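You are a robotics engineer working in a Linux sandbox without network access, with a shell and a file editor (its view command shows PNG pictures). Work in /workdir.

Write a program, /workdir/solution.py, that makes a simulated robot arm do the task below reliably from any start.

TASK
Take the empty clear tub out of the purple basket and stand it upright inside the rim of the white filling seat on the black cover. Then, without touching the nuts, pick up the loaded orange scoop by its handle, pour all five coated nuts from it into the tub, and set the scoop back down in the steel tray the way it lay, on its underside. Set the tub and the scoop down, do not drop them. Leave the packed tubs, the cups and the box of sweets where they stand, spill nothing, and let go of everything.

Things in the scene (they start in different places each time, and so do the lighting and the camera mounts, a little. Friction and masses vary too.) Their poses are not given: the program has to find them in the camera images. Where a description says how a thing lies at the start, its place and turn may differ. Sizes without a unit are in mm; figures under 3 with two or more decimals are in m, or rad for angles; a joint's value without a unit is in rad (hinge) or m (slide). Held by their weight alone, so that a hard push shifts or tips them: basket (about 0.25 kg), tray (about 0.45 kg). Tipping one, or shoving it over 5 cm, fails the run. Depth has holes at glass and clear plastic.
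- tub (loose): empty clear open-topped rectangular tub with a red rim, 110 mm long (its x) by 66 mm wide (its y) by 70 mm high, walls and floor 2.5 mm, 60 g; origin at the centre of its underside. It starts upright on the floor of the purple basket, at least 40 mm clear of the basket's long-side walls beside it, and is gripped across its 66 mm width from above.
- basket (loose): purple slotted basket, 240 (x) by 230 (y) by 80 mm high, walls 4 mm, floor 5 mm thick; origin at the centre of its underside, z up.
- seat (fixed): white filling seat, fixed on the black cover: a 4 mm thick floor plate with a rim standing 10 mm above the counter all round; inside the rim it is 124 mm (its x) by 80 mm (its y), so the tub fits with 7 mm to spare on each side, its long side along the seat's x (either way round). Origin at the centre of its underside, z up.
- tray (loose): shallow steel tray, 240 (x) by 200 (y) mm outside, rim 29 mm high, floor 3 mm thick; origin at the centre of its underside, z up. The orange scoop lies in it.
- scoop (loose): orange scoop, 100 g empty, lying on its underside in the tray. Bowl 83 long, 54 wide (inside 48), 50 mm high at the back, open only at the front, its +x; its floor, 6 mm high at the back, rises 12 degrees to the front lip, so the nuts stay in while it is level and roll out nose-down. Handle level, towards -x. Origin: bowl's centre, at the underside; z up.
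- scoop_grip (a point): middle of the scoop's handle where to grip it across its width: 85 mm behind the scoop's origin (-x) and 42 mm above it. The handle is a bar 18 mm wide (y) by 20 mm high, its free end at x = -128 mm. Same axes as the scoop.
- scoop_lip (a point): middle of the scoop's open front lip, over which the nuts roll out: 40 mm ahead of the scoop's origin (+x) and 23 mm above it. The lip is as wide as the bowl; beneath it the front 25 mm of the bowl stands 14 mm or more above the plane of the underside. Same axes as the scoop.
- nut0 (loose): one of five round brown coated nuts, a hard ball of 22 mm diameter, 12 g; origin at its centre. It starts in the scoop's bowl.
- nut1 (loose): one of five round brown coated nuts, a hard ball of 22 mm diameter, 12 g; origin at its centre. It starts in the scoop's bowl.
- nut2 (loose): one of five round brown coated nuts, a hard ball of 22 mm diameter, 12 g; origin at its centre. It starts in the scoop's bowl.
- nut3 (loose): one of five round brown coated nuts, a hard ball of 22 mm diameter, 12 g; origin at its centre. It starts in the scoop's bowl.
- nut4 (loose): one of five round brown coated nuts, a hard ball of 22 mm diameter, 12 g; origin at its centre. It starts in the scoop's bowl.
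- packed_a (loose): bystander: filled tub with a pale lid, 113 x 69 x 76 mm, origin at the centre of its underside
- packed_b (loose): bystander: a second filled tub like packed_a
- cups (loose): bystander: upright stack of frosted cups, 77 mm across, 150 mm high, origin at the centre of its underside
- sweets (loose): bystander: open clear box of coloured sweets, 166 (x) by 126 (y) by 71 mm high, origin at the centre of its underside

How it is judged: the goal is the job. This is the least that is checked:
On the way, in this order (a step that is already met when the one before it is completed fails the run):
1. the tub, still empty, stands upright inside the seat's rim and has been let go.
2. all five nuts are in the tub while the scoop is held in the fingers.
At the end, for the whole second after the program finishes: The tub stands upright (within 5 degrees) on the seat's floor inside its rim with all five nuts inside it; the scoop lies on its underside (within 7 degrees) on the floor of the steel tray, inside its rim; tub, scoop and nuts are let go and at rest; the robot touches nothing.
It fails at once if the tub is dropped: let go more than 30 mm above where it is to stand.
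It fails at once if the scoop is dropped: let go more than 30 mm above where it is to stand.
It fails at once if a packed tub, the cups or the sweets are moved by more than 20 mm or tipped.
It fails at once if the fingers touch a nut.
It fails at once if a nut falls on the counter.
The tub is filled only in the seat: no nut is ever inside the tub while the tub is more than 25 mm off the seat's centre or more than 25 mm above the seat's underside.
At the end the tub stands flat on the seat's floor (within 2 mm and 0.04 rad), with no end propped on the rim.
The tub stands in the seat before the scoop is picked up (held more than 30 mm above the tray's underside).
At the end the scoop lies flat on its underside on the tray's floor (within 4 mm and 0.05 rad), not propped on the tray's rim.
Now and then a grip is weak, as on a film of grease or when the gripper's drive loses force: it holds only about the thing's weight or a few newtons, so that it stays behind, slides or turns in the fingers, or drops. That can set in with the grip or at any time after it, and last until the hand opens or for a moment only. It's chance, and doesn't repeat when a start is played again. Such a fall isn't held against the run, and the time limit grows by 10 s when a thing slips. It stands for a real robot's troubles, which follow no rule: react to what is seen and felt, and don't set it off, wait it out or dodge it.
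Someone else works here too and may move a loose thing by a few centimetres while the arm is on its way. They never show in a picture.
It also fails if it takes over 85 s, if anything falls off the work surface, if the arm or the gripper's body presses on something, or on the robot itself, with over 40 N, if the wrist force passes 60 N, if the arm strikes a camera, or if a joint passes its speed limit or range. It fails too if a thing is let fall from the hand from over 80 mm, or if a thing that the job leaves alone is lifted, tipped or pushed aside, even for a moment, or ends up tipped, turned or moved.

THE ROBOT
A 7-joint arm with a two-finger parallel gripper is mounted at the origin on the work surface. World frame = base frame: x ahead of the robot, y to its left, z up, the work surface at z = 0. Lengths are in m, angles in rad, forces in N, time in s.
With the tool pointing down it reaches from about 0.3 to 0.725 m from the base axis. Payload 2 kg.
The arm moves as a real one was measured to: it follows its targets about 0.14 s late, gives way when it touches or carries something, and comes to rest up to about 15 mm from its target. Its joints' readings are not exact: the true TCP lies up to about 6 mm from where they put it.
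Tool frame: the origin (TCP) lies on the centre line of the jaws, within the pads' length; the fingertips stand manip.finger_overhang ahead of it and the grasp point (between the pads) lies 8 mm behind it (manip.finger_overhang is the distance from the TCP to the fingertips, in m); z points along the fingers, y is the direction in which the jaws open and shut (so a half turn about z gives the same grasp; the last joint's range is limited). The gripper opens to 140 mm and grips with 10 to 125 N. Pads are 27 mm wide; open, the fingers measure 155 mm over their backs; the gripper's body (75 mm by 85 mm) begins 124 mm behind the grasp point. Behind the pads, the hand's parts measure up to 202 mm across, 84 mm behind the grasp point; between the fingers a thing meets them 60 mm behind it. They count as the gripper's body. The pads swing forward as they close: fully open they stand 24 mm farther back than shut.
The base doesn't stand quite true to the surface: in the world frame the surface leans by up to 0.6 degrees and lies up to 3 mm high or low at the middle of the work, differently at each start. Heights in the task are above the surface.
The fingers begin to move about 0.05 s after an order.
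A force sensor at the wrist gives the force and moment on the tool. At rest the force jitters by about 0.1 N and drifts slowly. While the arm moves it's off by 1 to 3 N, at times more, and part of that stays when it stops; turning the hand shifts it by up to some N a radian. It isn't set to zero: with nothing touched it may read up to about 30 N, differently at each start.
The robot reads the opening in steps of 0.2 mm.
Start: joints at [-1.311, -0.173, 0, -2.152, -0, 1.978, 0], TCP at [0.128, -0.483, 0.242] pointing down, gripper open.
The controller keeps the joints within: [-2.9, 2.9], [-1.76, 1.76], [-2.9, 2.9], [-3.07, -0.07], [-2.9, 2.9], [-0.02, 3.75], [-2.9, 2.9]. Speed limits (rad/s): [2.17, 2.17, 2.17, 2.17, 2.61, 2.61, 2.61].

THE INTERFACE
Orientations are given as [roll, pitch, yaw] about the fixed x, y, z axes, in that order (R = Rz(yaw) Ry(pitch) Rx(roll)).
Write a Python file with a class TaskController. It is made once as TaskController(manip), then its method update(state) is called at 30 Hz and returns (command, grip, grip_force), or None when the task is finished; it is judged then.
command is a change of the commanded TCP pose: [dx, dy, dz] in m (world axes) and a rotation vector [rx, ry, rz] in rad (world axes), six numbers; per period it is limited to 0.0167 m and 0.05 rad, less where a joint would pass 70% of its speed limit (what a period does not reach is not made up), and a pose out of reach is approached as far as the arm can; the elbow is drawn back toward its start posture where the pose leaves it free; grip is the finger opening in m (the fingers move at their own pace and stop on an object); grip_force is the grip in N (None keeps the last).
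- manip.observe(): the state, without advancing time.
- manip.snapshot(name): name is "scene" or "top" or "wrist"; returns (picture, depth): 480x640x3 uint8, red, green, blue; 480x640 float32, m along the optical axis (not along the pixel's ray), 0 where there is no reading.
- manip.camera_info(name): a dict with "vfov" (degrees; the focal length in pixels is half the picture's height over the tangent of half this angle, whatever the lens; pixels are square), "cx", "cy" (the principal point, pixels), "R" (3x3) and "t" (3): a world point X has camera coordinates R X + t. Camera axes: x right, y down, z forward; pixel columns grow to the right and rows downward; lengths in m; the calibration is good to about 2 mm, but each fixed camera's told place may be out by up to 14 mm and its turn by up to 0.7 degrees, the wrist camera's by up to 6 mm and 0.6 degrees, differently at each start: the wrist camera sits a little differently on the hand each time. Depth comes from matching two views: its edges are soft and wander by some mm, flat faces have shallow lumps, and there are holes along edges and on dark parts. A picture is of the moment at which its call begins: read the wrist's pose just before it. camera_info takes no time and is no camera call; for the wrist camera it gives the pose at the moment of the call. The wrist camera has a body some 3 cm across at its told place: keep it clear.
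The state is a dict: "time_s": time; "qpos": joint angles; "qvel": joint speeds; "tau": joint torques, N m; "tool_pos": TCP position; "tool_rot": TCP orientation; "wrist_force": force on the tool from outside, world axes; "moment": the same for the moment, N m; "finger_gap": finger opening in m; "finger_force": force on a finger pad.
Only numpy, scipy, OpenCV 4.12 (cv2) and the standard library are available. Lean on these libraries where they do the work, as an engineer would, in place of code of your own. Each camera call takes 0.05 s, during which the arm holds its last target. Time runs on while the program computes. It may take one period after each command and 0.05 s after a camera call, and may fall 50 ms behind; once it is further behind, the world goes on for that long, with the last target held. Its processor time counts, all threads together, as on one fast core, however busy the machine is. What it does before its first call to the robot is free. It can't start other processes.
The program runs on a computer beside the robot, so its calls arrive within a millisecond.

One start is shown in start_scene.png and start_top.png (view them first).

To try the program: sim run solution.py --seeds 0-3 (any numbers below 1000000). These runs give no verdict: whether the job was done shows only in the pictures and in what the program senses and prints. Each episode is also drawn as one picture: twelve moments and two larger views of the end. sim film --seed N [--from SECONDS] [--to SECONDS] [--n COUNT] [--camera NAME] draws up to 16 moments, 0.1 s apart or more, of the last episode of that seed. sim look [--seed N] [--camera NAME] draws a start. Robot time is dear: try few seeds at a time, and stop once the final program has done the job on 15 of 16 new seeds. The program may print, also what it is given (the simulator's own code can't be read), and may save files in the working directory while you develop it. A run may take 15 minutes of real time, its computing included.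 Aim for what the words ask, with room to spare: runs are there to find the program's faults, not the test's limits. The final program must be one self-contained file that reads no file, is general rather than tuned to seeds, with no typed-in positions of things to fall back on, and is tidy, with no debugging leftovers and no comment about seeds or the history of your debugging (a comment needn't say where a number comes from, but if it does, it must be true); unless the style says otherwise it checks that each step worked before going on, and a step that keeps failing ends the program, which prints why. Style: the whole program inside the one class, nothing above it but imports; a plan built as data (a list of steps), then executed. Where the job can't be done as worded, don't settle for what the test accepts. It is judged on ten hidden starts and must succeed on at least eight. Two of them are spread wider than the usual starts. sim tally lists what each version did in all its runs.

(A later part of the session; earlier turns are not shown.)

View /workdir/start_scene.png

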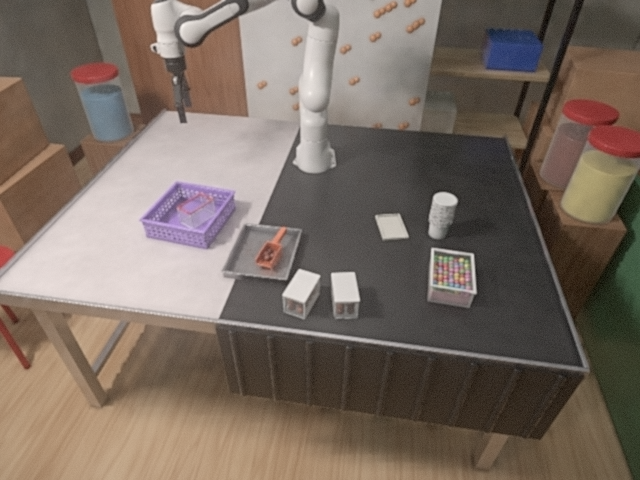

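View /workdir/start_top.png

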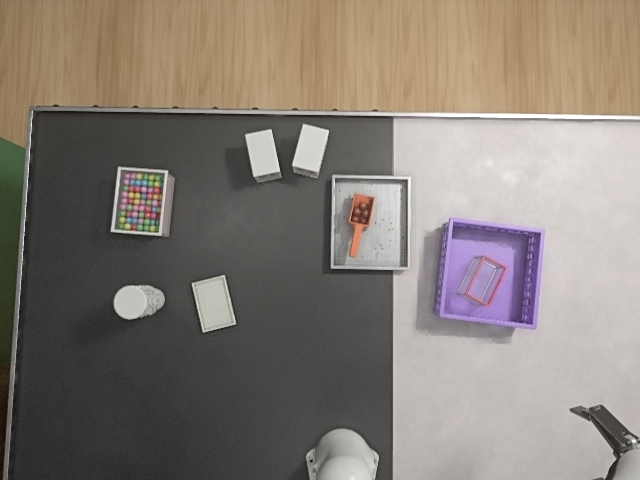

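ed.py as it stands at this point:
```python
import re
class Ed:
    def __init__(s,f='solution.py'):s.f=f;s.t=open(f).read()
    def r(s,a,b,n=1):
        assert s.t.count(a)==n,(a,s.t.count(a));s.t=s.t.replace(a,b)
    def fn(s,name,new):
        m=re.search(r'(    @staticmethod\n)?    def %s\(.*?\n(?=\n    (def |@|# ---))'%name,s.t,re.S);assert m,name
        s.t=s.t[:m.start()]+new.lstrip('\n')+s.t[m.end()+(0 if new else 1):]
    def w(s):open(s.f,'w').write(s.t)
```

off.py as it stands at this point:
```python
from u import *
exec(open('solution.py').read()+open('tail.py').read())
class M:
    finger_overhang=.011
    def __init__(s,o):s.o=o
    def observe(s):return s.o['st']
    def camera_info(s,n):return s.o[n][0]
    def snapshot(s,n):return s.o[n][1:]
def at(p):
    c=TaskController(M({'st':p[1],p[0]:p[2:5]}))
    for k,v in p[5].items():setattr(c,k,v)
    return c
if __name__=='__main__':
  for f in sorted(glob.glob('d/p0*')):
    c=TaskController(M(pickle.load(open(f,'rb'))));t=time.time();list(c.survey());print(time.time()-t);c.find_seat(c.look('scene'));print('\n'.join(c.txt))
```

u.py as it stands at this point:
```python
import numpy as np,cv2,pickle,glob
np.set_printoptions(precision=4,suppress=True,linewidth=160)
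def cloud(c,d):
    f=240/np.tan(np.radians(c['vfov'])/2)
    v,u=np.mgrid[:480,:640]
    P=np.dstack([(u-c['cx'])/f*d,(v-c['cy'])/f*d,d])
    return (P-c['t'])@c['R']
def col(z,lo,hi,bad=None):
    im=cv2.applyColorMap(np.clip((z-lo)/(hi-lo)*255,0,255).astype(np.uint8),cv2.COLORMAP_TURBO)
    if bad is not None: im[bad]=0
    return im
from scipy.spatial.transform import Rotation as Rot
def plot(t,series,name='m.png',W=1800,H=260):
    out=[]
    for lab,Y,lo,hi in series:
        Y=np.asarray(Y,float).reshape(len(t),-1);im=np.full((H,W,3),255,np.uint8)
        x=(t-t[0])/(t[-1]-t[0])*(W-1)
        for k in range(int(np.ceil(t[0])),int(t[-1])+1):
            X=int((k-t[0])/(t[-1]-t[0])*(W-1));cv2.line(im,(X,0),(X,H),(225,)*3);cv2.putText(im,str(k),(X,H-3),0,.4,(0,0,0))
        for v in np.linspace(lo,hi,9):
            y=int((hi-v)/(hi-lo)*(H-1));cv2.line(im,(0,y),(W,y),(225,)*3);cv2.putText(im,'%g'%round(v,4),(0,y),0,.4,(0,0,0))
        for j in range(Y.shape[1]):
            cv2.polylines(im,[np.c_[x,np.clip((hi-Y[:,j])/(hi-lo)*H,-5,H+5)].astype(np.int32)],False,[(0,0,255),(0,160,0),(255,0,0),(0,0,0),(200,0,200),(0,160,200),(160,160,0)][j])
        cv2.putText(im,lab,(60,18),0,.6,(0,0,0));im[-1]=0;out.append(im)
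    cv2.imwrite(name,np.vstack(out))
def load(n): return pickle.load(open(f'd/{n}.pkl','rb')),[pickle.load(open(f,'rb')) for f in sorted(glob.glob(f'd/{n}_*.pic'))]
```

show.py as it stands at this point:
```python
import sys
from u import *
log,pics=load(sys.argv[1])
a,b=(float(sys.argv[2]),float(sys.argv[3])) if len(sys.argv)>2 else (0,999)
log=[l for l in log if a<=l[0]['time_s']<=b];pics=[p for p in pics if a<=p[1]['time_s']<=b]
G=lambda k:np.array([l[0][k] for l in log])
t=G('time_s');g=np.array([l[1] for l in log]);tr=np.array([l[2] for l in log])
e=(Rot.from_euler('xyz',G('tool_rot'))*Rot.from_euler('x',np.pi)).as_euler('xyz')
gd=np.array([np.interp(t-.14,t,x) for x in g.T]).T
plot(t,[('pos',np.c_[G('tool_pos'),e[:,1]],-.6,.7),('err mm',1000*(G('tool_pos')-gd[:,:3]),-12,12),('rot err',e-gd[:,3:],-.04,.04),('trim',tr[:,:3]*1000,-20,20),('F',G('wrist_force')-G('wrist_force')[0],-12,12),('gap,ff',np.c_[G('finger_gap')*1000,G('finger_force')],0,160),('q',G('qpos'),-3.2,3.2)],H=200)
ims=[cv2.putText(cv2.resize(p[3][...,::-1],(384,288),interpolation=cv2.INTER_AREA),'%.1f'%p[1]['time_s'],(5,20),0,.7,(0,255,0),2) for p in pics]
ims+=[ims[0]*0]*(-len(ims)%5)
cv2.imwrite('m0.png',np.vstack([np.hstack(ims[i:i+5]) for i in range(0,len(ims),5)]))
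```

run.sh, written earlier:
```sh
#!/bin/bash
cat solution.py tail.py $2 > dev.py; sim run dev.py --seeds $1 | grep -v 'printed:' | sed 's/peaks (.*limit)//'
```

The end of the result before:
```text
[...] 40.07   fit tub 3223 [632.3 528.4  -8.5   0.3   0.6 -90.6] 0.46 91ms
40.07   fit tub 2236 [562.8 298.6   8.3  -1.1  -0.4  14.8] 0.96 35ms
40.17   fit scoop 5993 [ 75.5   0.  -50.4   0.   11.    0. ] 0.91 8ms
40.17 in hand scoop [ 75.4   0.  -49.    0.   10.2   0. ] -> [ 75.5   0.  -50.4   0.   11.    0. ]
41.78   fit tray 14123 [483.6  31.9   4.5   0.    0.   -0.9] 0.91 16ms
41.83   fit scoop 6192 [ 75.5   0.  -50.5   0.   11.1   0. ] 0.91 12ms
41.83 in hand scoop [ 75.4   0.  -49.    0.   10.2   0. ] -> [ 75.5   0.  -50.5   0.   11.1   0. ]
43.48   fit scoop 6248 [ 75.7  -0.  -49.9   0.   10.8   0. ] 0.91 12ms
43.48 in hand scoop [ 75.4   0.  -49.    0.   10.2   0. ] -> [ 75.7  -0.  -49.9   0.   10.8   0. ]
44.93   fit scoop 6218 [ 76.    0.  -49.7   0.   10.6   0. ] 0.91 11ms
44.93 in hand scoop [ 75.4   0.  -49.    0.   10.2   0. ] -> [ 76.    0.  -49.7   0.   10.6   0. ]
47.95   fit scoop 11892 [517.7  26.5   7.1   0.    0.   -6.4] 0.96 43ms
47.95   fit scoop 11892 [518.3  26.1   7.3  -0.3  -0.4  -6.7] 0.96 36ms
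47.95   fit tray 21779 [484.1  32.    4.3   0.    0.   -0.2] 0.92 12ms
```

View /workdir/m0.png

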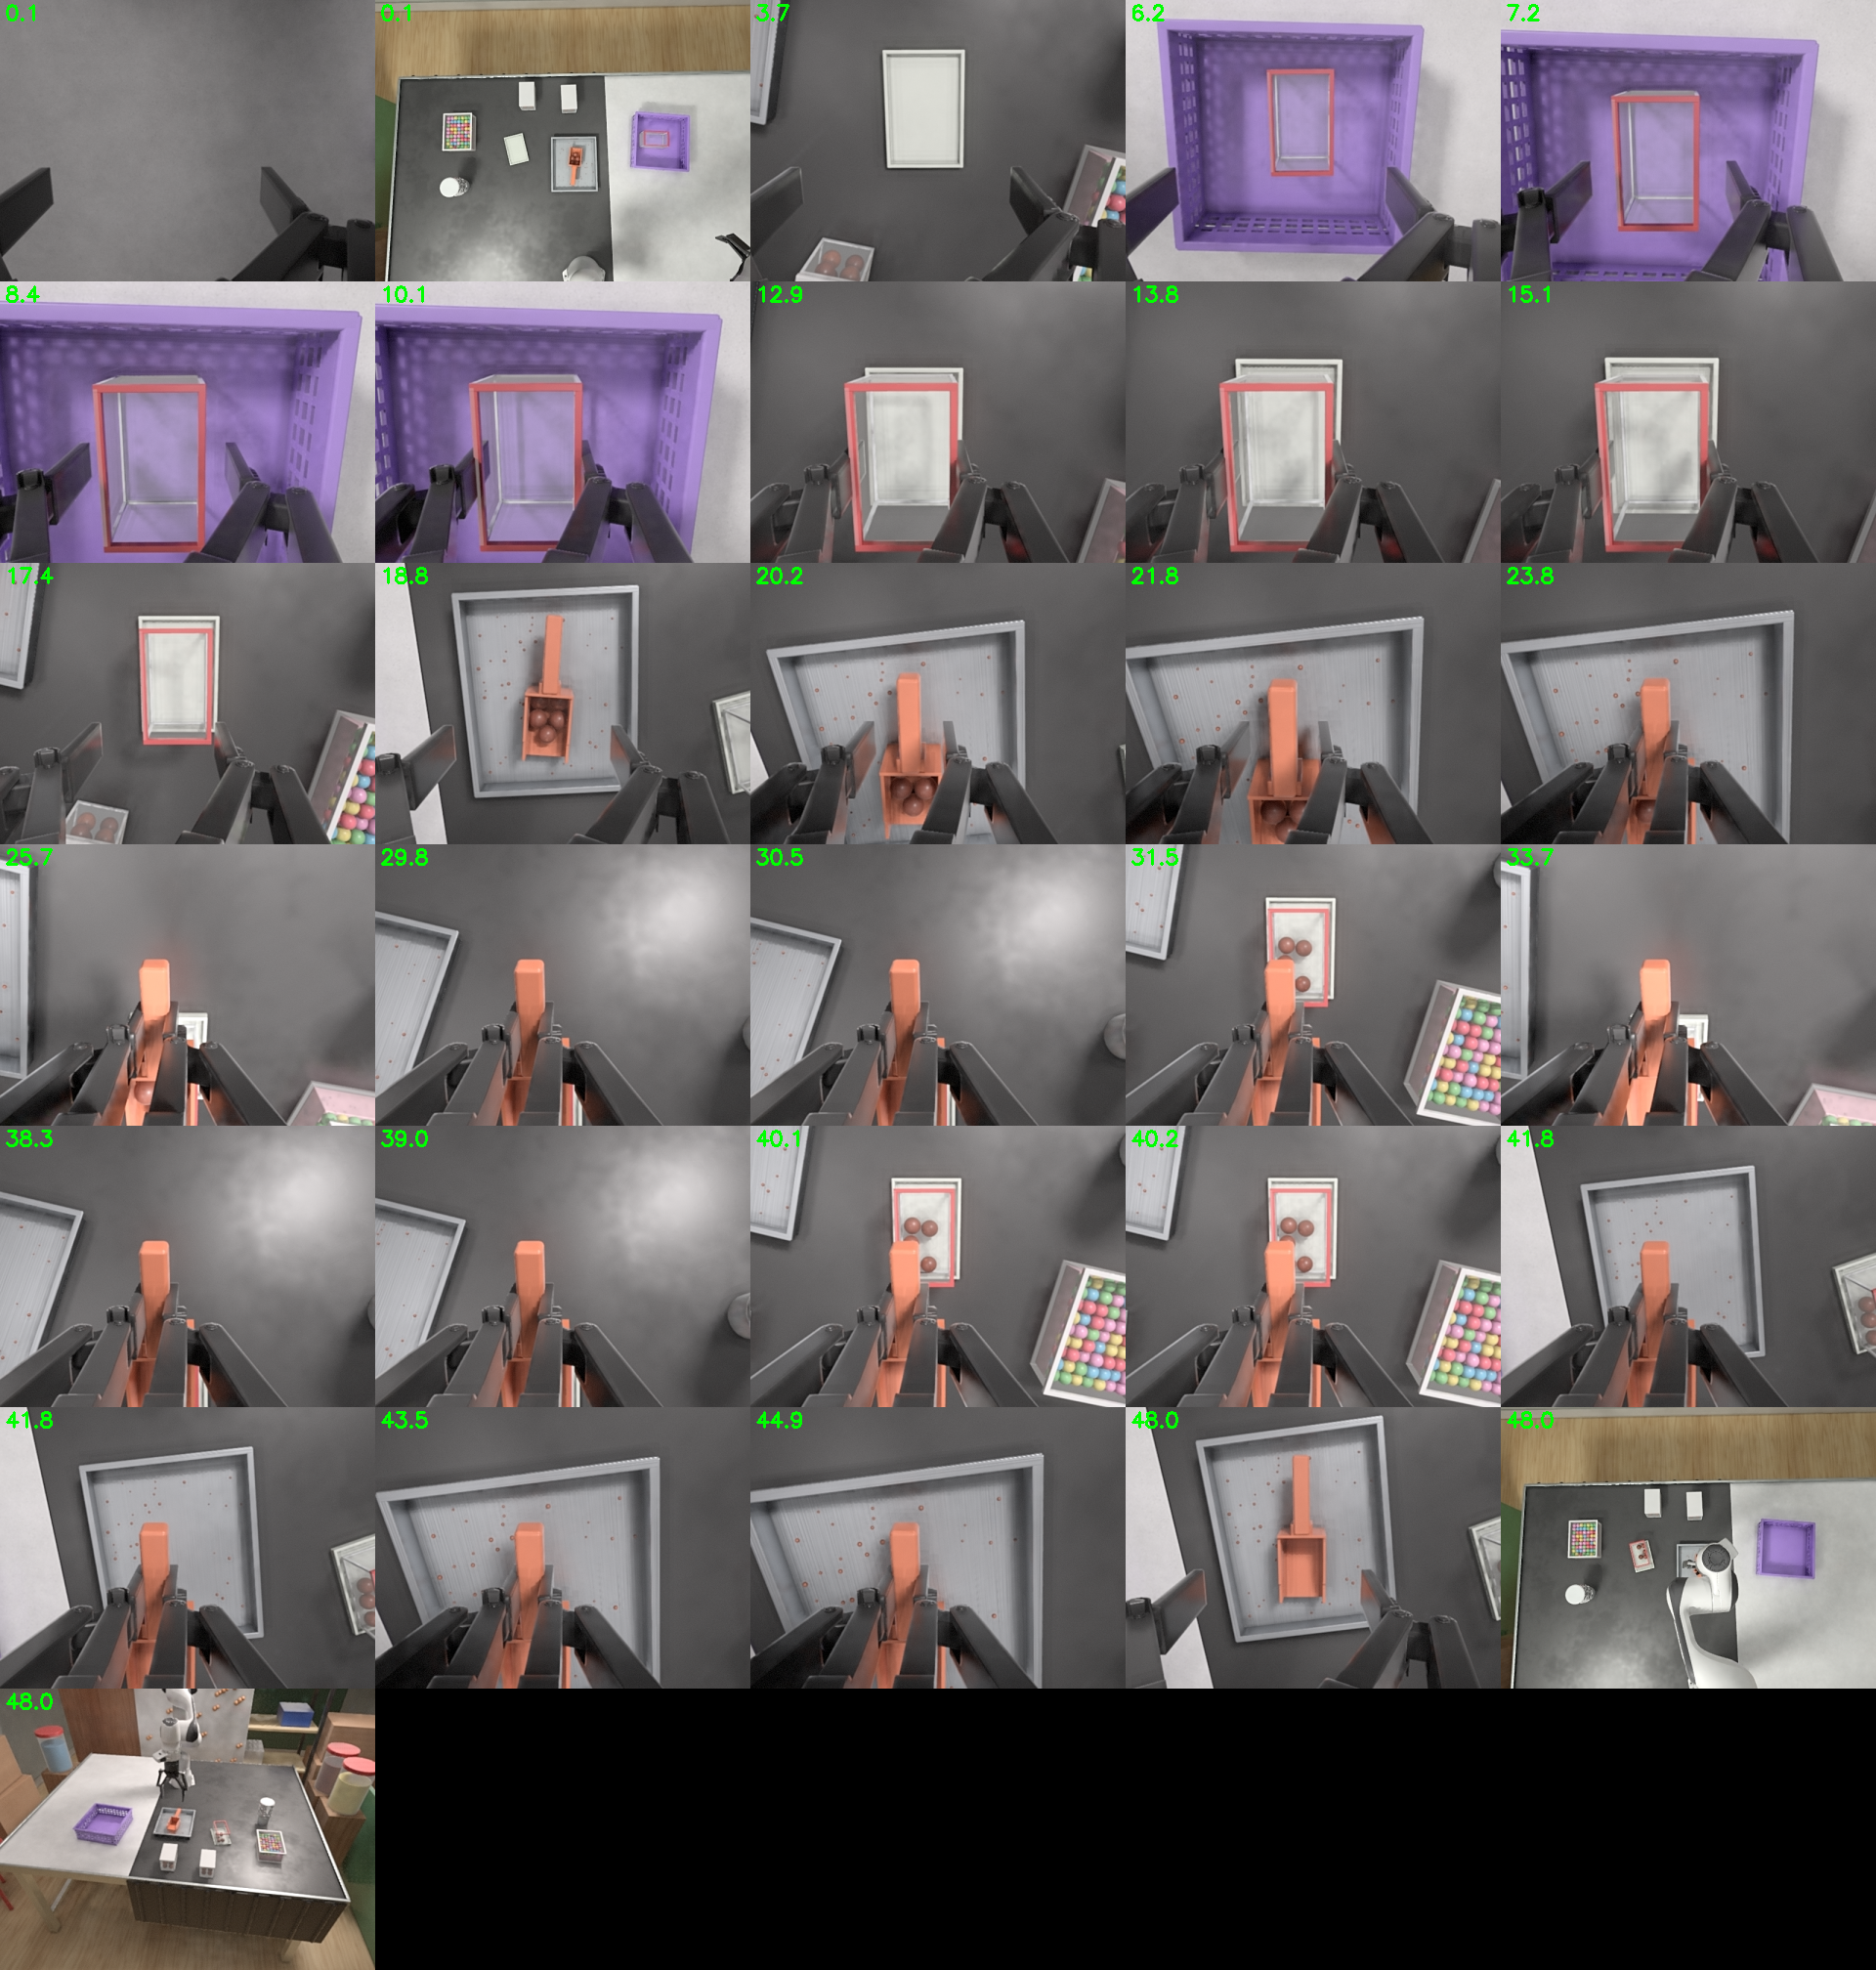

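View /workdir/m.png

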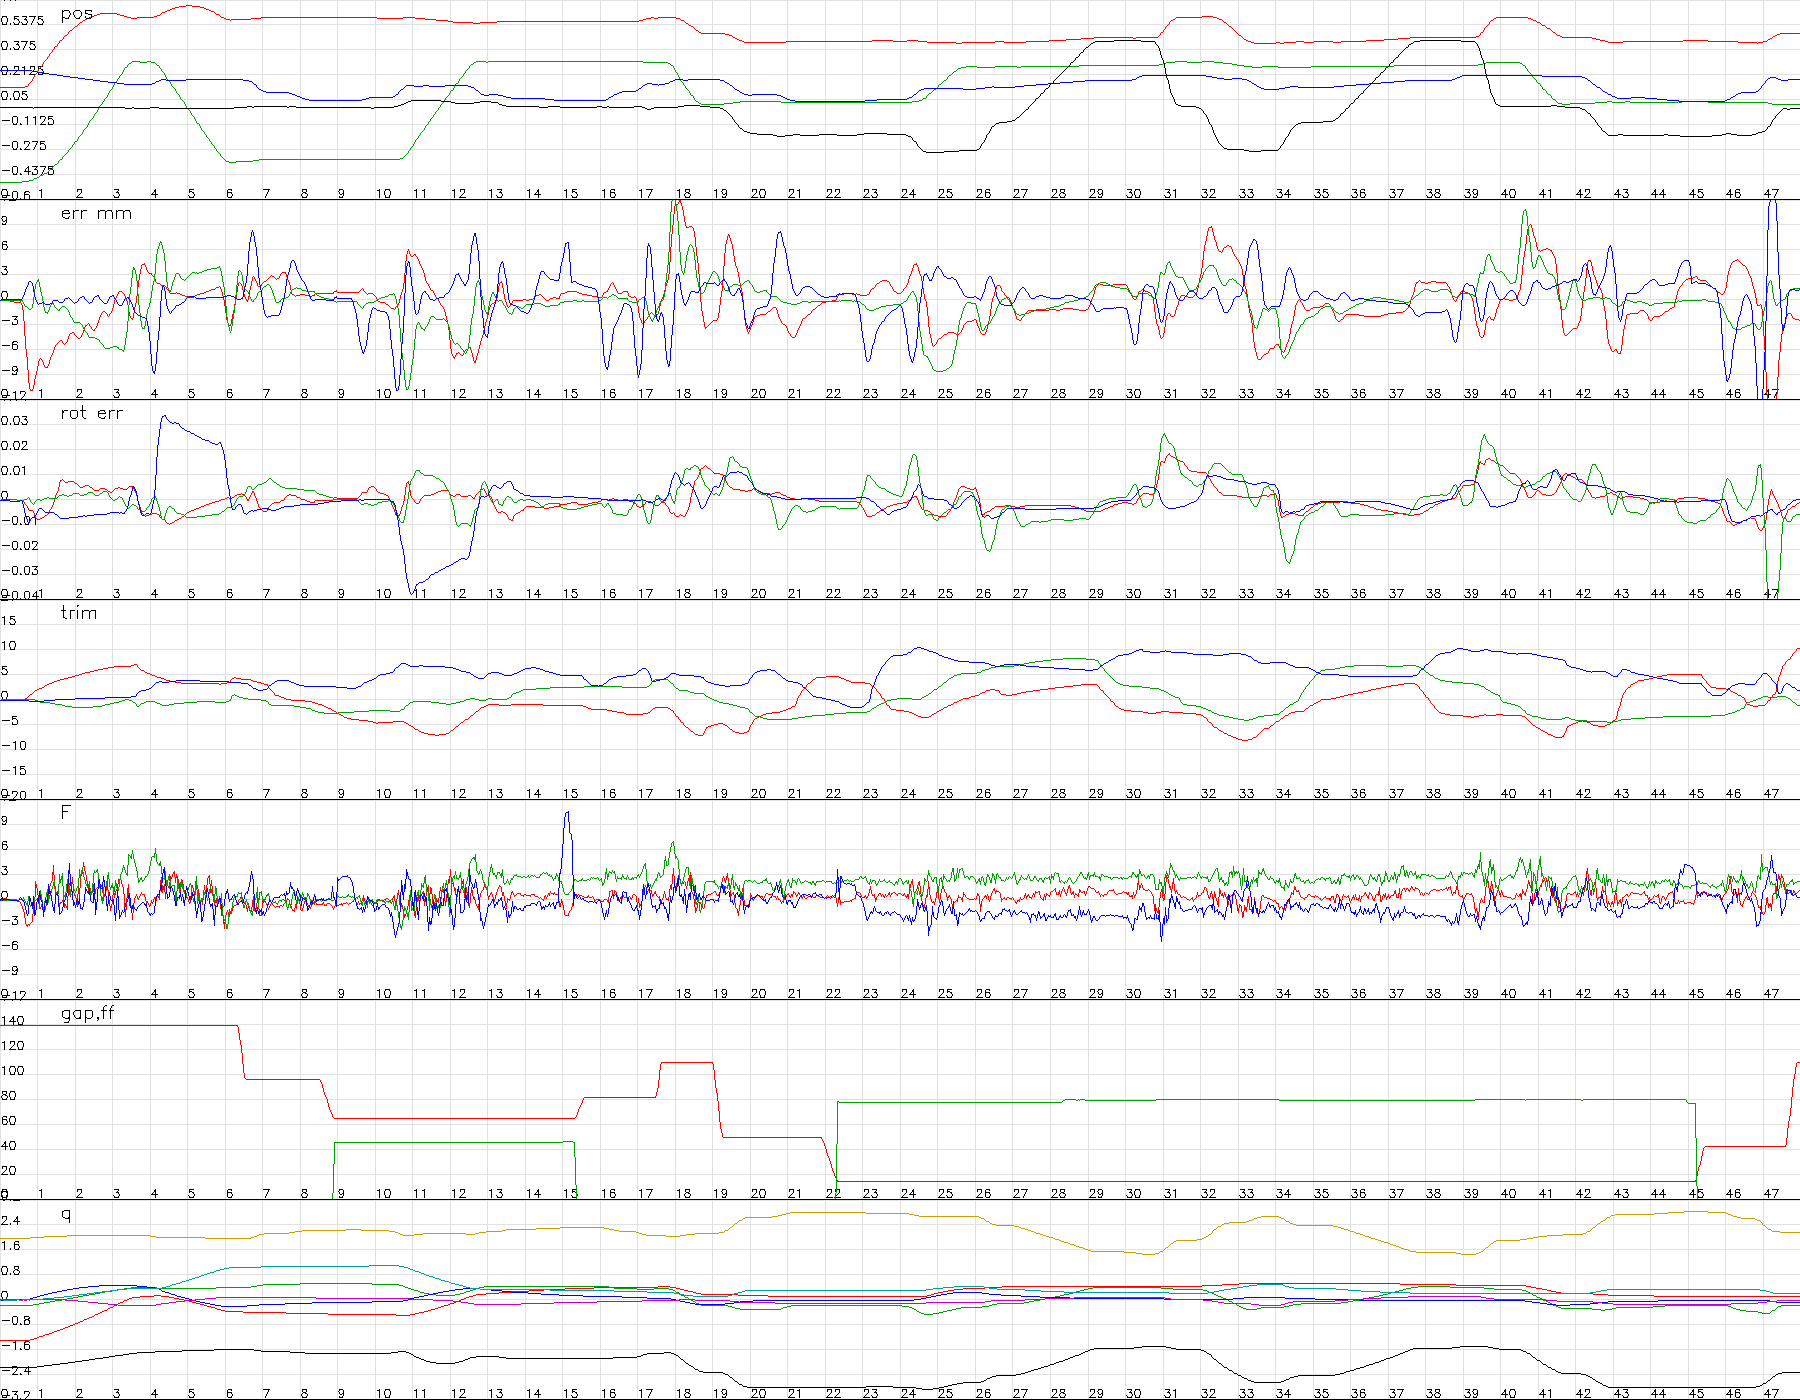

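```bash
cd /workdir; python3 - <<'E'
from ed import *
e=Ed()
e.r('''        def residuals(step, start):
            return np.r_[distances(adjusted(step, start)), 0.1 * step]
''','''        def residuals(step, start, scale):
            """Cauchy-weighted distances, and a weak pull towards the start."""
            gaps = distances(adjusted(step, start)) / scale
            return np.r_[np.sign(gaps) * np.sqrt(np.log1p(gaps ** 2)), 0.05 * step / scale]
''')
e.r('''args=(start,), loss="cauchy", f_scale=scale,
                                       x_scale=0.01, ftol=1e-3, max_nfev=20)''','''args=(start, scale), x_scale=0.01,
                                       ftol=1e-3, max_nfev=20)''')
e.r("(0, 1, 2, 5), 0.006)","(0, 1, 2, 5), 0.008)")
e.r("(0, 1, 5), 0.006)","(0, 1, 5), 0.008)")
e.r("if share > 0.6 and np.ptp(seen[:, 0])","if share > 0.5 and np.ptp(seen[:, 0])")
e.r("tray if share > 0.6","tray if share > 0.45")
e.r('''        yield from self.travel(self.viewpoint(self.tub, max(0.21, self.goal[2])), radius=0.15)
''','''        past_handle = self.viewpoint(self.seat @ self.pose(0.015, -0.05), max(0.2, self.goal[2]))
        yield from self.travel(past_handle, radius=0.15)
''')
e.r("0.04), 0.03, speed","0.04), 0.04, speed");e.r("TILT), 0.02, speed","TILT), 0.025, speed")
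e.w()
E
cat > b.py <<'E'
from off import *
for n in ['s0','r33858']:
  for p in load(n)[1]:
    if p[5]['held']=='tub':
        c=at(p);c.find_in_hand(c.look('wrist'));print(c.txt[-1])
E
python3 b.py; python3 off.py; ./run.sh 2-9
```

```text
16.18 in hand tub [  0.8   0.  -38.3   0.   -0.    0. ] -> [  0.9  -0.  -38.    0.   -0.7   0. ]
16.23 in hand tub [  1.    0.  -37.8   0.   -0.7   0. ] -> [  0.7   0.  -38.    0.   -0.7   0. ]
20.72 in hand tub [  0.8   0.  -37.9   0.   -0.6   0. ] -> [  1.1  -0.  -37.8   0.   -0.8   0. ]
22.50 in hand tub [  0.7   0.  -37.9   0.   -0.5   0. ] -> [  0.8   0.  -37.9   0.   -0.8   0. ]
23.78 in hand tub [  0.6   0.  -37.8   0.   -0.6   0. ] -> [  0.3   0.  -37.9   0.   -0.8   0. ]
10.09 in hand tub [ -0.1   0.  -38.2   0.   -0.    0. ] -> [  3.3   0.  -36.4   0.   -2.1   0. ]
12.91 in hand tub [  3.2   0.  -36.5   0.   -2.1   0. ] -> [  0.2   0.  -38.    0.   -0.4   0. ]
13.79 in hand tub [  0.1   0.  -38.    0.   -0.3   0. ] -> [  0.3   0.  -37.9   0.   -0.6   0. ]
15.07 in hand tub [  0.3   0.  -37.9   0.   -0.6   0. ] -> [  0.3   0.  -37.9   0.   -0.4   0. ]
0.29608654975891113
0.00   fit tub 478 [ 584.3 -328.2    5.     0.     0.    86.4] 0.85 65ms
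0.00   fit scoop 657 [512.3  25.9   3.5   0.    0.   -5.3] 0.78 42ms
0.00   fit tray 872 [481.   34.8   0.    0.    0.   -0.7] 0.82 113ms
0.00 seat [556.2 302.2   0.    0.    0.   13.2] shift [0.    2.779 0.   ]
0.00 seat [561.6 291.3   0.    0.    0.   13.4] shift [0.    2.779 0.   ]
0.27507972717285156
0.00   fit tub 555 [ 544.7 -398.7    5.     0.     0.   -18.2] 0.81 60ms
0.00   fit scoop 663 [505.6  69.1   0.5   0.    0.   -6.6] 0.69 45ms
0.00   fit tray 877 [461.   69.1   0.    0.    0.   -5.1] 0.81 99ms
0.00 seat [437.7 328.6   0.    0.    0.  -12. ] shift [ 0.    -2.842  0.   ]
0.00 seat [427.7 327.4   0.    0.    0.  -12.3] shift [ 0.    -2.842  0.   ]
seed 2: ran (43.37 s, 0.65 s of it while the program computed)
  : {'wrist_N': 9.29, 'joint_speed': 0.48}
    seated [-0.4  0.3  0.3] [ 3.6 -0.5  0. ]
    nuts 5 tub [2.9 1.1 1.1]
    in tray [-0.   2.9  0.3] [ 2.1 -0.8  0.6]
    Done: the tub is seated and filled, and the scoop is back in the tray.
    d/r29677
seed 3: ran (41.74 s, 0.79 s of it while the program computed)
  : {'wrist_N': 10.35, 'joint_speed': 0.41}
    seated [ 3.  -0.2 -0.5] [ 3.9 -0.7  0. ]
    nuts 5 tub [ 5.2 -1.2 -0.3]
    in tray [ 2.5 -0.5  1.2] [ 2.3 -0.   1.3]
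    Done: the tub is seated and filled, and the scoop is back in the tray.
    d/r28277
    weak force 9.5-9.9 n=14
seed 4: ran (41.5 s, 0.68 s of it while the program computed)
  : {'wrist_N': 12.08, 'joint_speed': 0.42}
    seated [ 3.9 -0.8  0.3] [ 3.9 -0.7 -0.1]
    nuts 5 tub [5.9 0.3 0.6]
    in tray [1.6 2.1 0.9] [2.5 0.1 0.5]
    Done: the tub is seated and filled, and the scoop is back in the tray.
    d/r21397
seed 5: ran (41.43 s, 0.68 s of it while the program computed)
  : {'wrist_N': 12.64, 'joint_speed': 0.39}
    seated [ 1.8  1.  -0.6] [ 3.4 -0.5  0.1]
    nuts 5 tub [ 3.1  1.1 -1.3]
    in tray [ 0.   1.4 -0.1] [ 2.3 -0.8  0.4]
    Done: the tub is seated and filled, and the scoop is back in the tray.
    d/r21562
seed 6: ran (42.56 s, 0.54 s of it while the program computed)
  : {'wrist_N': 11.24, 'joint_speed': 0.43}
    seated [ 4.  -0.8  0.3] [ 3.4 -0.3 -0.5]
    31.4 s: the scoop has moved in the fingers
    nuts 5 tub [7.8 0.3 0.3]
    in tray [1.7 0.3 1. ] [2.4 0.1 0.4]
    Done: the tub is seated and filled, and the scoop is back in the tray.
    d/r87958
    weak force 23.3-23.9 n=19
seed 7: ran (45.35 s, 0.77 s of it while the program computed)
  : {'wrist_N': 8.29, 'joint_speed': 0.49}
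    seated [1.4 0.6 0.4] [ 3.1 -1.2  0.1]
    nuts 5 tub [3.  1.2 0.3]
    in tray [-0.9  2.2  2. ] [ 2.  -0.4  1.3]
    Done: the tub is seated and filled, and the scoop is back in the tray.
    d/r83515
seed 8: ran (43.33 s, 0.55 s of it while the program computed)
  : {'wrist_N': 8.95, 'joint_speed': 0.54}
    seated [1.9 0.7 0.4] [ 3.3 -1.1 -0.1]
    nuts 5 tub [5.1 2.6 0.7]
    in tray [-0.1  0.4 -0.6] [ 2.3 -0.3  0.5]
    Done: the tub is seated and filled, and the scoop is back in the tray.
    d/r96721
seed 9: ran (42.36 s, 0.57 s of it while the program computed)
  : {'wrist_N': 10.3, 'joint_speed': 0.47}
    seated [ 0.3  1.3 -0. ] [ 3.8 -0.2 -0.1]
    31.4 s: the scoop has moved in the fingers
    nuts 5 tub [ 2.8  1.9 -0.2]
    in tray [0.6 1.4 0.2] [ 2.9 -0.1 -0.2]
    Done: the tub is seated and filled, and the scoop is back in the tray.
    d/r00271
    weak force 23.5-24.1 n=20
seed 2 drawn, picture: /workdir/pics/film_14_2.png
seed 3 drawn, picture: /workdir/pics/film_14_3.png
seed 4 drawn, picture: /workdir/pics/film_14_4.png
seed 5 drawn, picture: /workdir/pics/film_14_5.png
seed 6 drawn, picture: /workdir/pics/film_14_6.png
seed 7 drawn, picture: /workdir/pics/film_14_7.png
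seed 8 drawn, picture: /workdir/pics/film_14_8.png
seed 9 drawn, picture: /workdir/pics/film_14_9.png
8 run
```

```bash
cd /workdir; grep 'in hand' d/r87958.txt d/r00271.txt d/r21397.txt -h; cat > c.py <<'E'
from u import *
import sys
for n in sys.argv[1:]:
    log=pickle.load(open(f'd/{n}.pkl','rb'));print(n);last=None
    for l in log:
        k=(l[0]['finger_force'],l[0]['finger_gap']*1e3)
        if l[5] and (last is None or abs(k[0]-last[0])>4 or abs(k[1]-last[1])>.5):print('  %.2f F%.1f g%.1f'%(l[0]['time_s'],*k),end=';');last=k
    print()
E
python3 c.py r28277 r87958 r00271 r21397; python3 show.py r87958 18 45
```

View /workdir/m0.png

View /workdir/pics/film_14_6.png

```text
10.16 in hand tub [  0.2   0.  -38.3   0.   -0.1   0. ] -> [  0.5   0.  -38.1   0.   -0.5   0. ]
13.38 in hand tub [  0.5   0.  -38.1   0.   -0.5   0. ] -> [  0.2  -0.  -38.    0.   -0.5   0. ]
14.59 in hand tub [  0.2  -0.  -38.    0.   -0.5   0. ] -> [  0.2  -0.  -37.9   0.   -0.5   0. ]
15.91 in hand tub [  0.2  -0.  -37.9   0.   -0.5   0. ] -> [  0.2  -0.  -37.9   0.   -0.5   0. ]
24.43 in hand scoop [ 85.7   0.  -34.4   0.    0.1   0. ] -> [ 83.8   0.  -39.9   0.    2.7   0. ]
26.44 in hand scoop [ 85.7   0.  -34.4   0.    0.1   0. ] -> [ 83.7   0.  -40.2   0.    2.9   0. ]
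30.69 in hand scoop [ 85.7   0.  -34.4   0.    0.1   0. ] -> [ 82.8   0.  -41.9   0.    4.    0. ]
31.38 in hand scoop [ 85.7   0.  -34.4   0.    0.1   0. ] -> [ 82.7   0.  -42.5   0.    4.3   0. ]
33.41 in hand scoop [ 82.7   0.  -42.5   0.    4.3   0. ] -> [ 82.6   0.  -41.9   0.    3.9   0. ]
35.01 in hand scoop [ 82.7   0.  -42.5   0.    4.3   0. ] -> [ 82.8  -0.  -42.1   0.    4.1   0. ]
36.62 in hand scoop [ 82.7   0.  -42.5   0.    4.3   0. ] -> [ 82.8   0.  -41.8   0.    4.    0. ]
38.14 in hand scoop [ 82.7   0.  -42.5   0.    4.3   0. ] -> [ 83.   -0.  -41.5   0.    3.8   0. ]
10.07 in hand tub [ -0.2   0.  -39.3   0.    0.1   0. ] -> [  0.2  -0.  -38.9   0.    0.3   0. ]
13.03 in hand tub [  0.2  -0.  -38.9   0.    0.3   0. ] -> [  1.6  -0.  -38.2   0.   -0.5   0. ]
14.34 in hand tub [  1.6  -0.  -38.2   0.   -0.5   0. ] -> [  1.4  -0.  -38.4   0.   -0.2   0. ]
15.66 in hand tub [  1.4  -0.  -38.4   0.   -0.2   0. ] -> [  0.9  -0.  -38.5   0.   -0.1   0. ]
24.67 in hand scoop [ 80.3   0.  -41.9   0.    5.2   0. ] -> [ 77.6   0.  -47.4   0.    8.4   0. ]
27.18 in hand scoop [ 80.3   0.  -41.9   0.    5.2   0. ] -> [ 77.5   0.  -47.8   0.    8.6   0. ]
31.37 in hand scoop [ 80.3   0.  -41.9   0.    5.2   0. ] -> [ 76.9   0.  -48.7   0.    9.3   0. ]
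32.05 in hand scoop [ 76.9   0.  -48.7   0.    9.3   0. ] -> [ 76.8  -0.  -48.7   0.    9.2   0. ]
33.29 in hand scoop [ 76.9   0.  -48.7   0.    9.3   0. ] -> [ 76.7   0.  -48.8   0.    9.3   0. ]
34.59 in hand scoop [ 76.9   0.  -48.7   0.    9.3   0. ] -> [ 77.   -0.  -48.7   0.    9.2   0. ]
36.34 in hand scoop [ 76.9   0.  -48.7   0.    9.3   0. ] -> [ 77.    0.  -48.9   0.    9.4   0. ]
37.83 in hand scoop [ 76.9   0.  -48.7   0.    9.3   0. ] -> [ 77.3   0.  -48.5   0.    9.    0. ]
9.79 in hand tub [ -0.9   0.  -38.1   0.    0.    0. ] -> [  0.    0.  -37.4   0.   -0.7   0. ]
12.68 in hand tub [  0.    0.  -37.4   0.   -0.7   0. ] -> [ -0.3  -0.  -37.3   0.   -0.6   0. ]
13.89 in hand tub [ -0.3  -0.  -37.3   0.   -0.6   0. ] -> [ -0.3  -0.  -37.5   0.   -0.6   0. ]
15.18 in hand tub [ -0.3  -0.  -37.5   0.   -0.6   0. ] -> [ -0.5  -0.  -37.4   0.   -0.5   0. ]
23.61 in hand scoop [ 85.2   0.  -35.5   0.    0.1   0. ] -> [ 85.8  -0.  -34.4   0.   -0.5   0. ]
26.12 in hand scoop [ 85.2   0.  -35.5   0.    0.1   0. ] -> [ 85.9   0.  -34.6   0.   -0.3   0. ]
30.54 in hand scoop [ 85.2   0.  -35.5   0.    0.1   0. ] -> [ 84.6   0.  -36.4   0.    0.7   0. ]
31.23 in hand scoop [ 85.2   0.  -35.5   0.    0.1   0. ] -> [ 84.1   0.  -36.7   0.    0.9   0. ]
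32.49 in hand scoop [ 85.2   0.  -35.5   0.    0.1   0. ] -> [ 84.6   0.  -36.9   0.    1.    0. ]
33.99 in hand scoop [ 85.2   0.  -35.5   0.    0.1   0. ] -> [ 85.    0.  -36.9   0.    1.    0. ]
35.54 in hand scoop [ 85.2   0.  -35.5   0.    0.1   0. ] -> [ 85.4   0.  -36.8   0.    1.    0. ]
37.02 in hand scoop [ 85.2   0.  -35.5   0.    0.1   0. ] -> [ 85.4   0.  -36.3   0.    0.7   0. ]
r28277
  9.48 F4.6 g65.8;  9.95 F49.4 g64.7;  23.43 F78.0 g14.8;
r87958
  9.26 F46.3 g64.7;  23.26 F7.8 g17.6;  23.89 F83.7 g14.3;
r00271
  9.18 F45.9 g64.9;  23.47 F23.6 g17.2;  24.13 F83.0 g14.6;
r21397
  8.89 F45.9 g65.2;  22.48 F78.0 g15.4;
```

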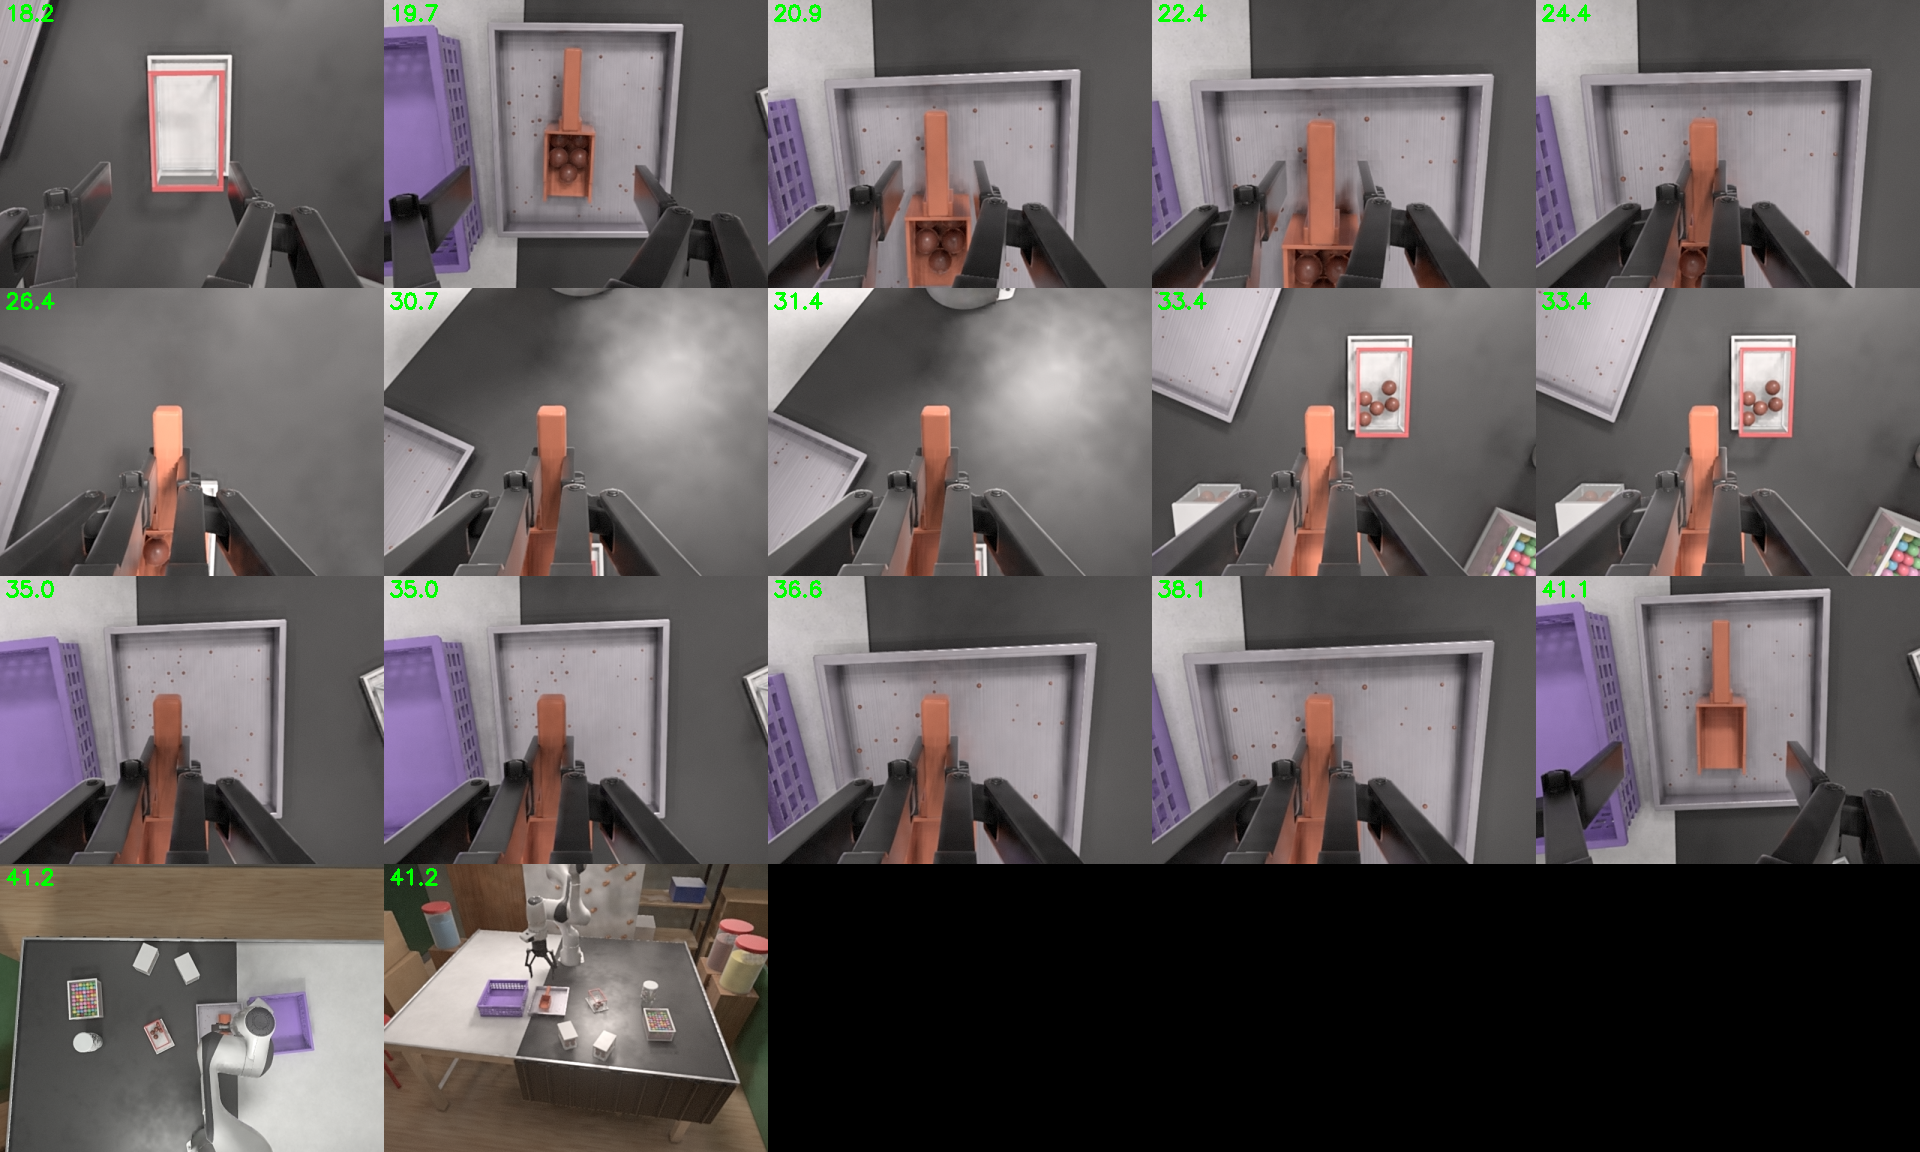

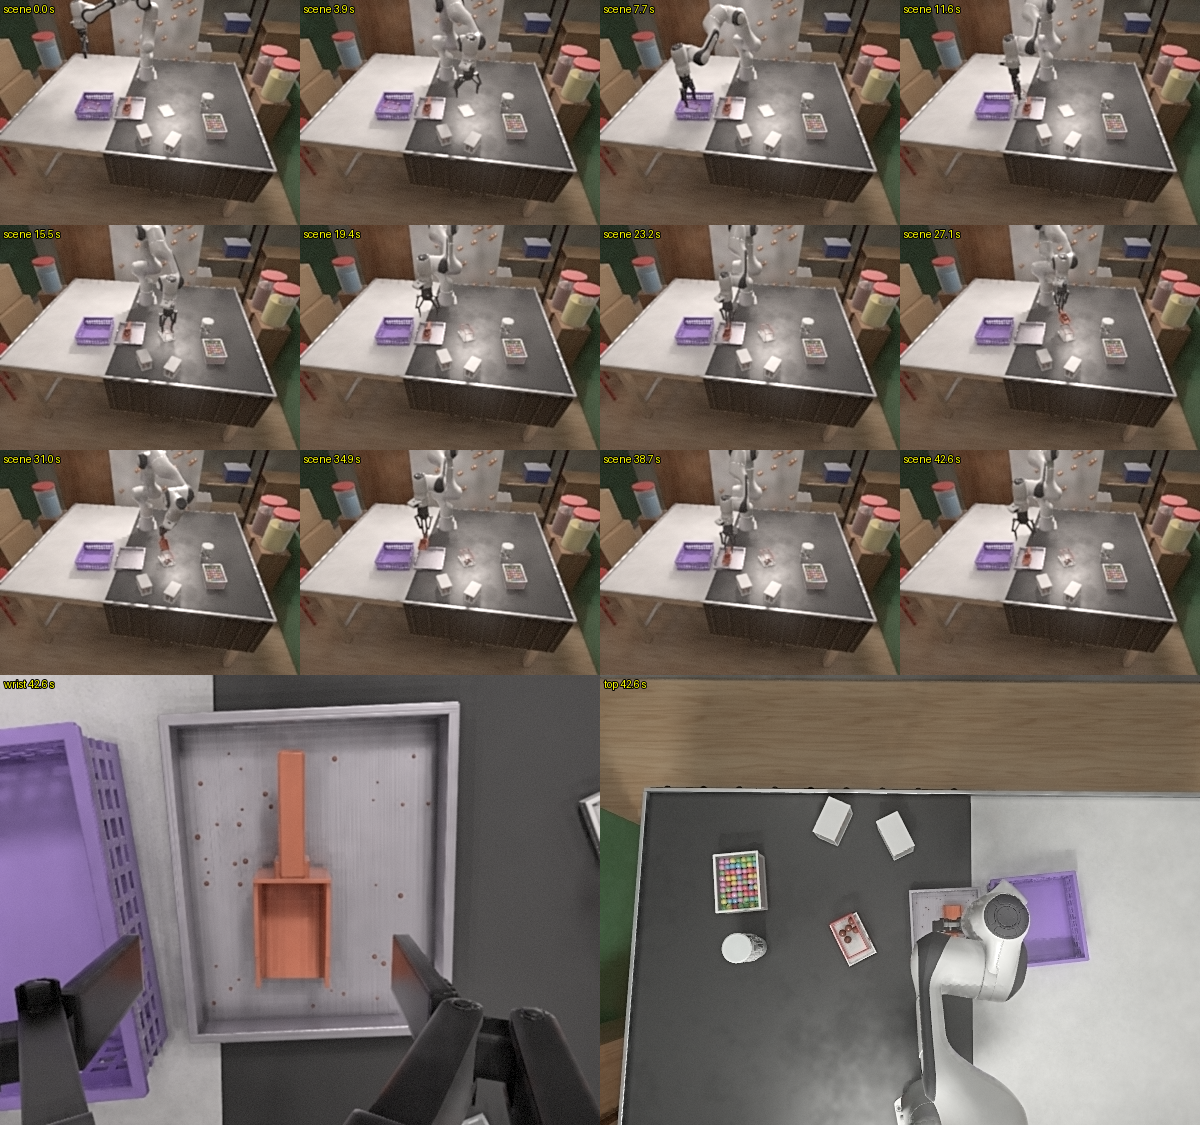

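```bash
cd /workdir; cat > b.py <<'E'
from off import *
import sys
for n in sys.argv[1:]:
  log,pics=load(n);print(n)
  idx=[i for i,p in enumerate(pics) if p[5]['held']=='tub'];seat=pics[idx[0]][5]['seat']
  for i in [2]+idx[-2:]+[idx[-1]+1]:
    p=pics[i];c=at(p);v=c.look('wrist');S=np.linalg.inv(seat)
    L=c.apply(S,c.at_height(v,np.ones((480,640),bool),.01));val=v.value.ravel()
    m=(abs(L[:,1])<.025)&(L[:,0]>-.08)&(L[:,0]<-.055);th=(np.percentile(val[m],5)+np.percentile(val[m],95))/2
    T=None if i==2 else v.hand@c.in_hand if c.held else c.at_rest(c.find_tub(v,c.tub))
    print('  %.1f edge %.1f surf %.1f'%(p[1]['time_s'],1e3*np.percentile(L[m&(val>th),0],.5),1e3*c.apply(v.surface,seat[:3,3]*[1,1,0])[2]),None if T is None else c.c(S@T))
E
python3 b.py r87958 r21397 r28277 r29677; grep 'in hand' d/r28277.txt | head -4
```

```bash
cd /workdir; cat > inj.sh <<'E'
#!/bin/bash
# name seed step delay duration opening
cat solution.py tail.py > dev_$1.py; cat >> dev_$1.py <<F
    t0 = None; over = False
    def $3(s, *a, **k):
        if s.t0 is None: s.t0 = s.state['time_s'] + $4; print('inject at %.1f' % s.t0)
        return (yield from super().$3(*a, **k))
    def fault(s, r):
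        if s.t0 and s.t0 < s.state['time_s'] < s.t0 + $5 and not s.over:
            if r[1] > 0.001: s.over = True
            else: return r[0], $6, r[2]
        return r
F
sim run dev_$1.py --seeds $2 | grep -v 'printed:' | sed 's/peaks (.*limit)//' > o_$1.txt
E
chmod +x inj.sh; ./inj.sh a 2 pour 0.9 99 0.0176 & ./inj.sh b 4 pour 5.6 99 0.0178 & ./inj.sh c 5 seat_tub 1.4 0.4 0.068 & wait; tail -n 30 o_?.txt; python3 c.py $(grep -ho 'r[0-9]\{5\}' o_?.txt)
```

```text
r87958
  3.4 edge -66.0 surf 8.9 None
  14.6 edge -66.6 surf 9.9 [-0.6  0.5 19.9  0.1 -0.1  0.2]
  15.9 edge -66.3 surf 9.9 [ 3.2 -0.4  5.  -0.1 -0.3  0.1]
  18.2 edge -65.3 surf 9.6 [ 4.  -0.8  4.   0.   0.   0.3]
r21397
  3.4 edge -66.2 surf -1.2 None
  13.9 edge -66.8 surf 0.1 [-0.3 -0.1 19.  -0.1  0.  -0.1]
  15.2 edge -67.0 surf 0.2 [ 2.8 -0.7  6.  -0.3 -0.5  0. ]
  17.5 edge -65.9 surf -0.5 [ 3.9 -0.8  4.7  0.   0.   0.3]
r28277
  3.7 edge -66.0 surf -0.3 None
  15.0 edge -67.0 surf 1.2 [ 0.2  0.2 18.8 -0.   0.   0.1]
  16.3 edge -67.6 surf 1.2 [ 3.1  0.2  6.1 -0.  -0.6  0.1]
  18.6 edge -66.2 surf 0.6 [ 3.  -0.2  4.8  0.   0.  -0.5]
r29677
  3.8 edge -66.4 surf 2.6 None
  15.0 edge -67.2 surf 3.3 [ 0.9  0.6 19.8 -0.   0.  -0. ]
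  16.3 edge -67.6 surf 3.2 [-0.1 -0.7  4.7  0.1 -0.3 -0. ]
  18.6 edge -66.8 surf 2.9 [-0.4  0.3  4.   0.   0.   0.3]
10.38 in hand tub [ -0.1   0.  -38.    0.   -0.    0. ] -> [  0.1   0.  -40.    0.   -0.1   0. ]
13.50 in hand tub [  0.1   0.  -40.    0.   -0.1   0. ] -> [  0.6   0.  -40.1   0.   -0.    0. ]
14.98 in hand tub [  0.6   0.  -40.1   0.   -0.    0. ] -> [  0.5   0.  -40.    0.    0.    0. ]
16.30 in hand tub [  0.5   0.  -40.    0.    0.    0. ] -> [  0.7   0.  -39.9   0.   -0.3   0. ]
```

```text
==> o_a.txt <==
seed 2: ran (43.3 s, 0.48 s of it while the program computed)
  : {'wrist_N': 6.47, 'joint_speed': 0.47}
    seated [-1.4 -0.1 -0.7] [ 3.6 -0.4  0.2]
    inject at 26.2
    nuts 5 tub [ 0.5 -0.7 -0.6]
    in tray [ 0.6  1.2 -0.8] [ 2.3 -0.9  0.6]
    Done: the tub is seated and filled, and the scoop is back in the tray.
    d/r40520
    weak force 9.4-38.7 n=582
seed 2 drawn, picture: /workdir/pics/film_15_2.png
1 run

==> o_b.txt <==
seed 4: ran (46.99 s, 0.61 s of it while the program computed)
  : {'wrist_N': 11.99, 'joint_speed': 0.71}
    seated [ 4.1 -0.9  0.5] [ 3.9 -0.3 -0.1]
    inject at 29.1
    nuts 5 tub [6.4 0.1 0.8]
    33.9 s: the scoop has moved in the fingers
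    36.1 s: the scoop has moved in the fingers
    38.1 s: the scoop has moved in the fingers
    39.8 s: the scoop has moved in the fingers
    42.0 s: the scoop has moved in the fingers
    in tray [0.3 1.6 0. ] [2.4 0.2 0.5]
    Done: the tub is seated and filled, and the scoop is back in the tray.
    d/r33811
    weak force 29.2-42.0 n=344
seed 4 drawn, picture: /workdir/pics/film_16_4.png
1 run

==> o_c.txt <==
seed 5: ran (47.25 s, 0.5 s of it while the program computed)
  : {'wrist_N': 11.65, 'joint_speed': 0.39}
    inject at 11.3
    11.9 s: 'seat tub' failed, retrying: the tub slipped out of the fingers
    seated [ 0.4 -0.   0.4] [ 3.6 -0.5  0.1]
    nuts 5 tub [ 1.4  0.  -0.7]
    in tray [0.7 1.8 0.1] [ 2.1 -0.8  0.4]
    Done: the tub is seated and filled, and the scoop is back in the tray.
    d/r35144
    weak force 11.4-11.8 n=14
seed 5 drawn, picture: /workdir/pics/film_17_5.png
1 run
r40520
  9.29 F26.8 g65.3;  9.36 F22.2 g65.5;  24.08 F26.1 g17.0;  24.75 F82.8 g14.8;  26.27 F36.0 g16.7;  26.30 F10.7 g17.6;
r33811
  8.87 F45.9 g65.2;  22.32 F78.0 g15.4;  29.16 F30.8 g17.0;  29.19 F6.8 g17.8;
r35144
  9.02 F46.3 g65.0;  11.40 F0.0 g66.8;  11.43 F0.0 g67.9;  11.80 F0.0 g65.7;  11.83 F0.0 g58.0;  15.92 F45.8 g65.0;  29.20 F78.4 g15.3;
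```

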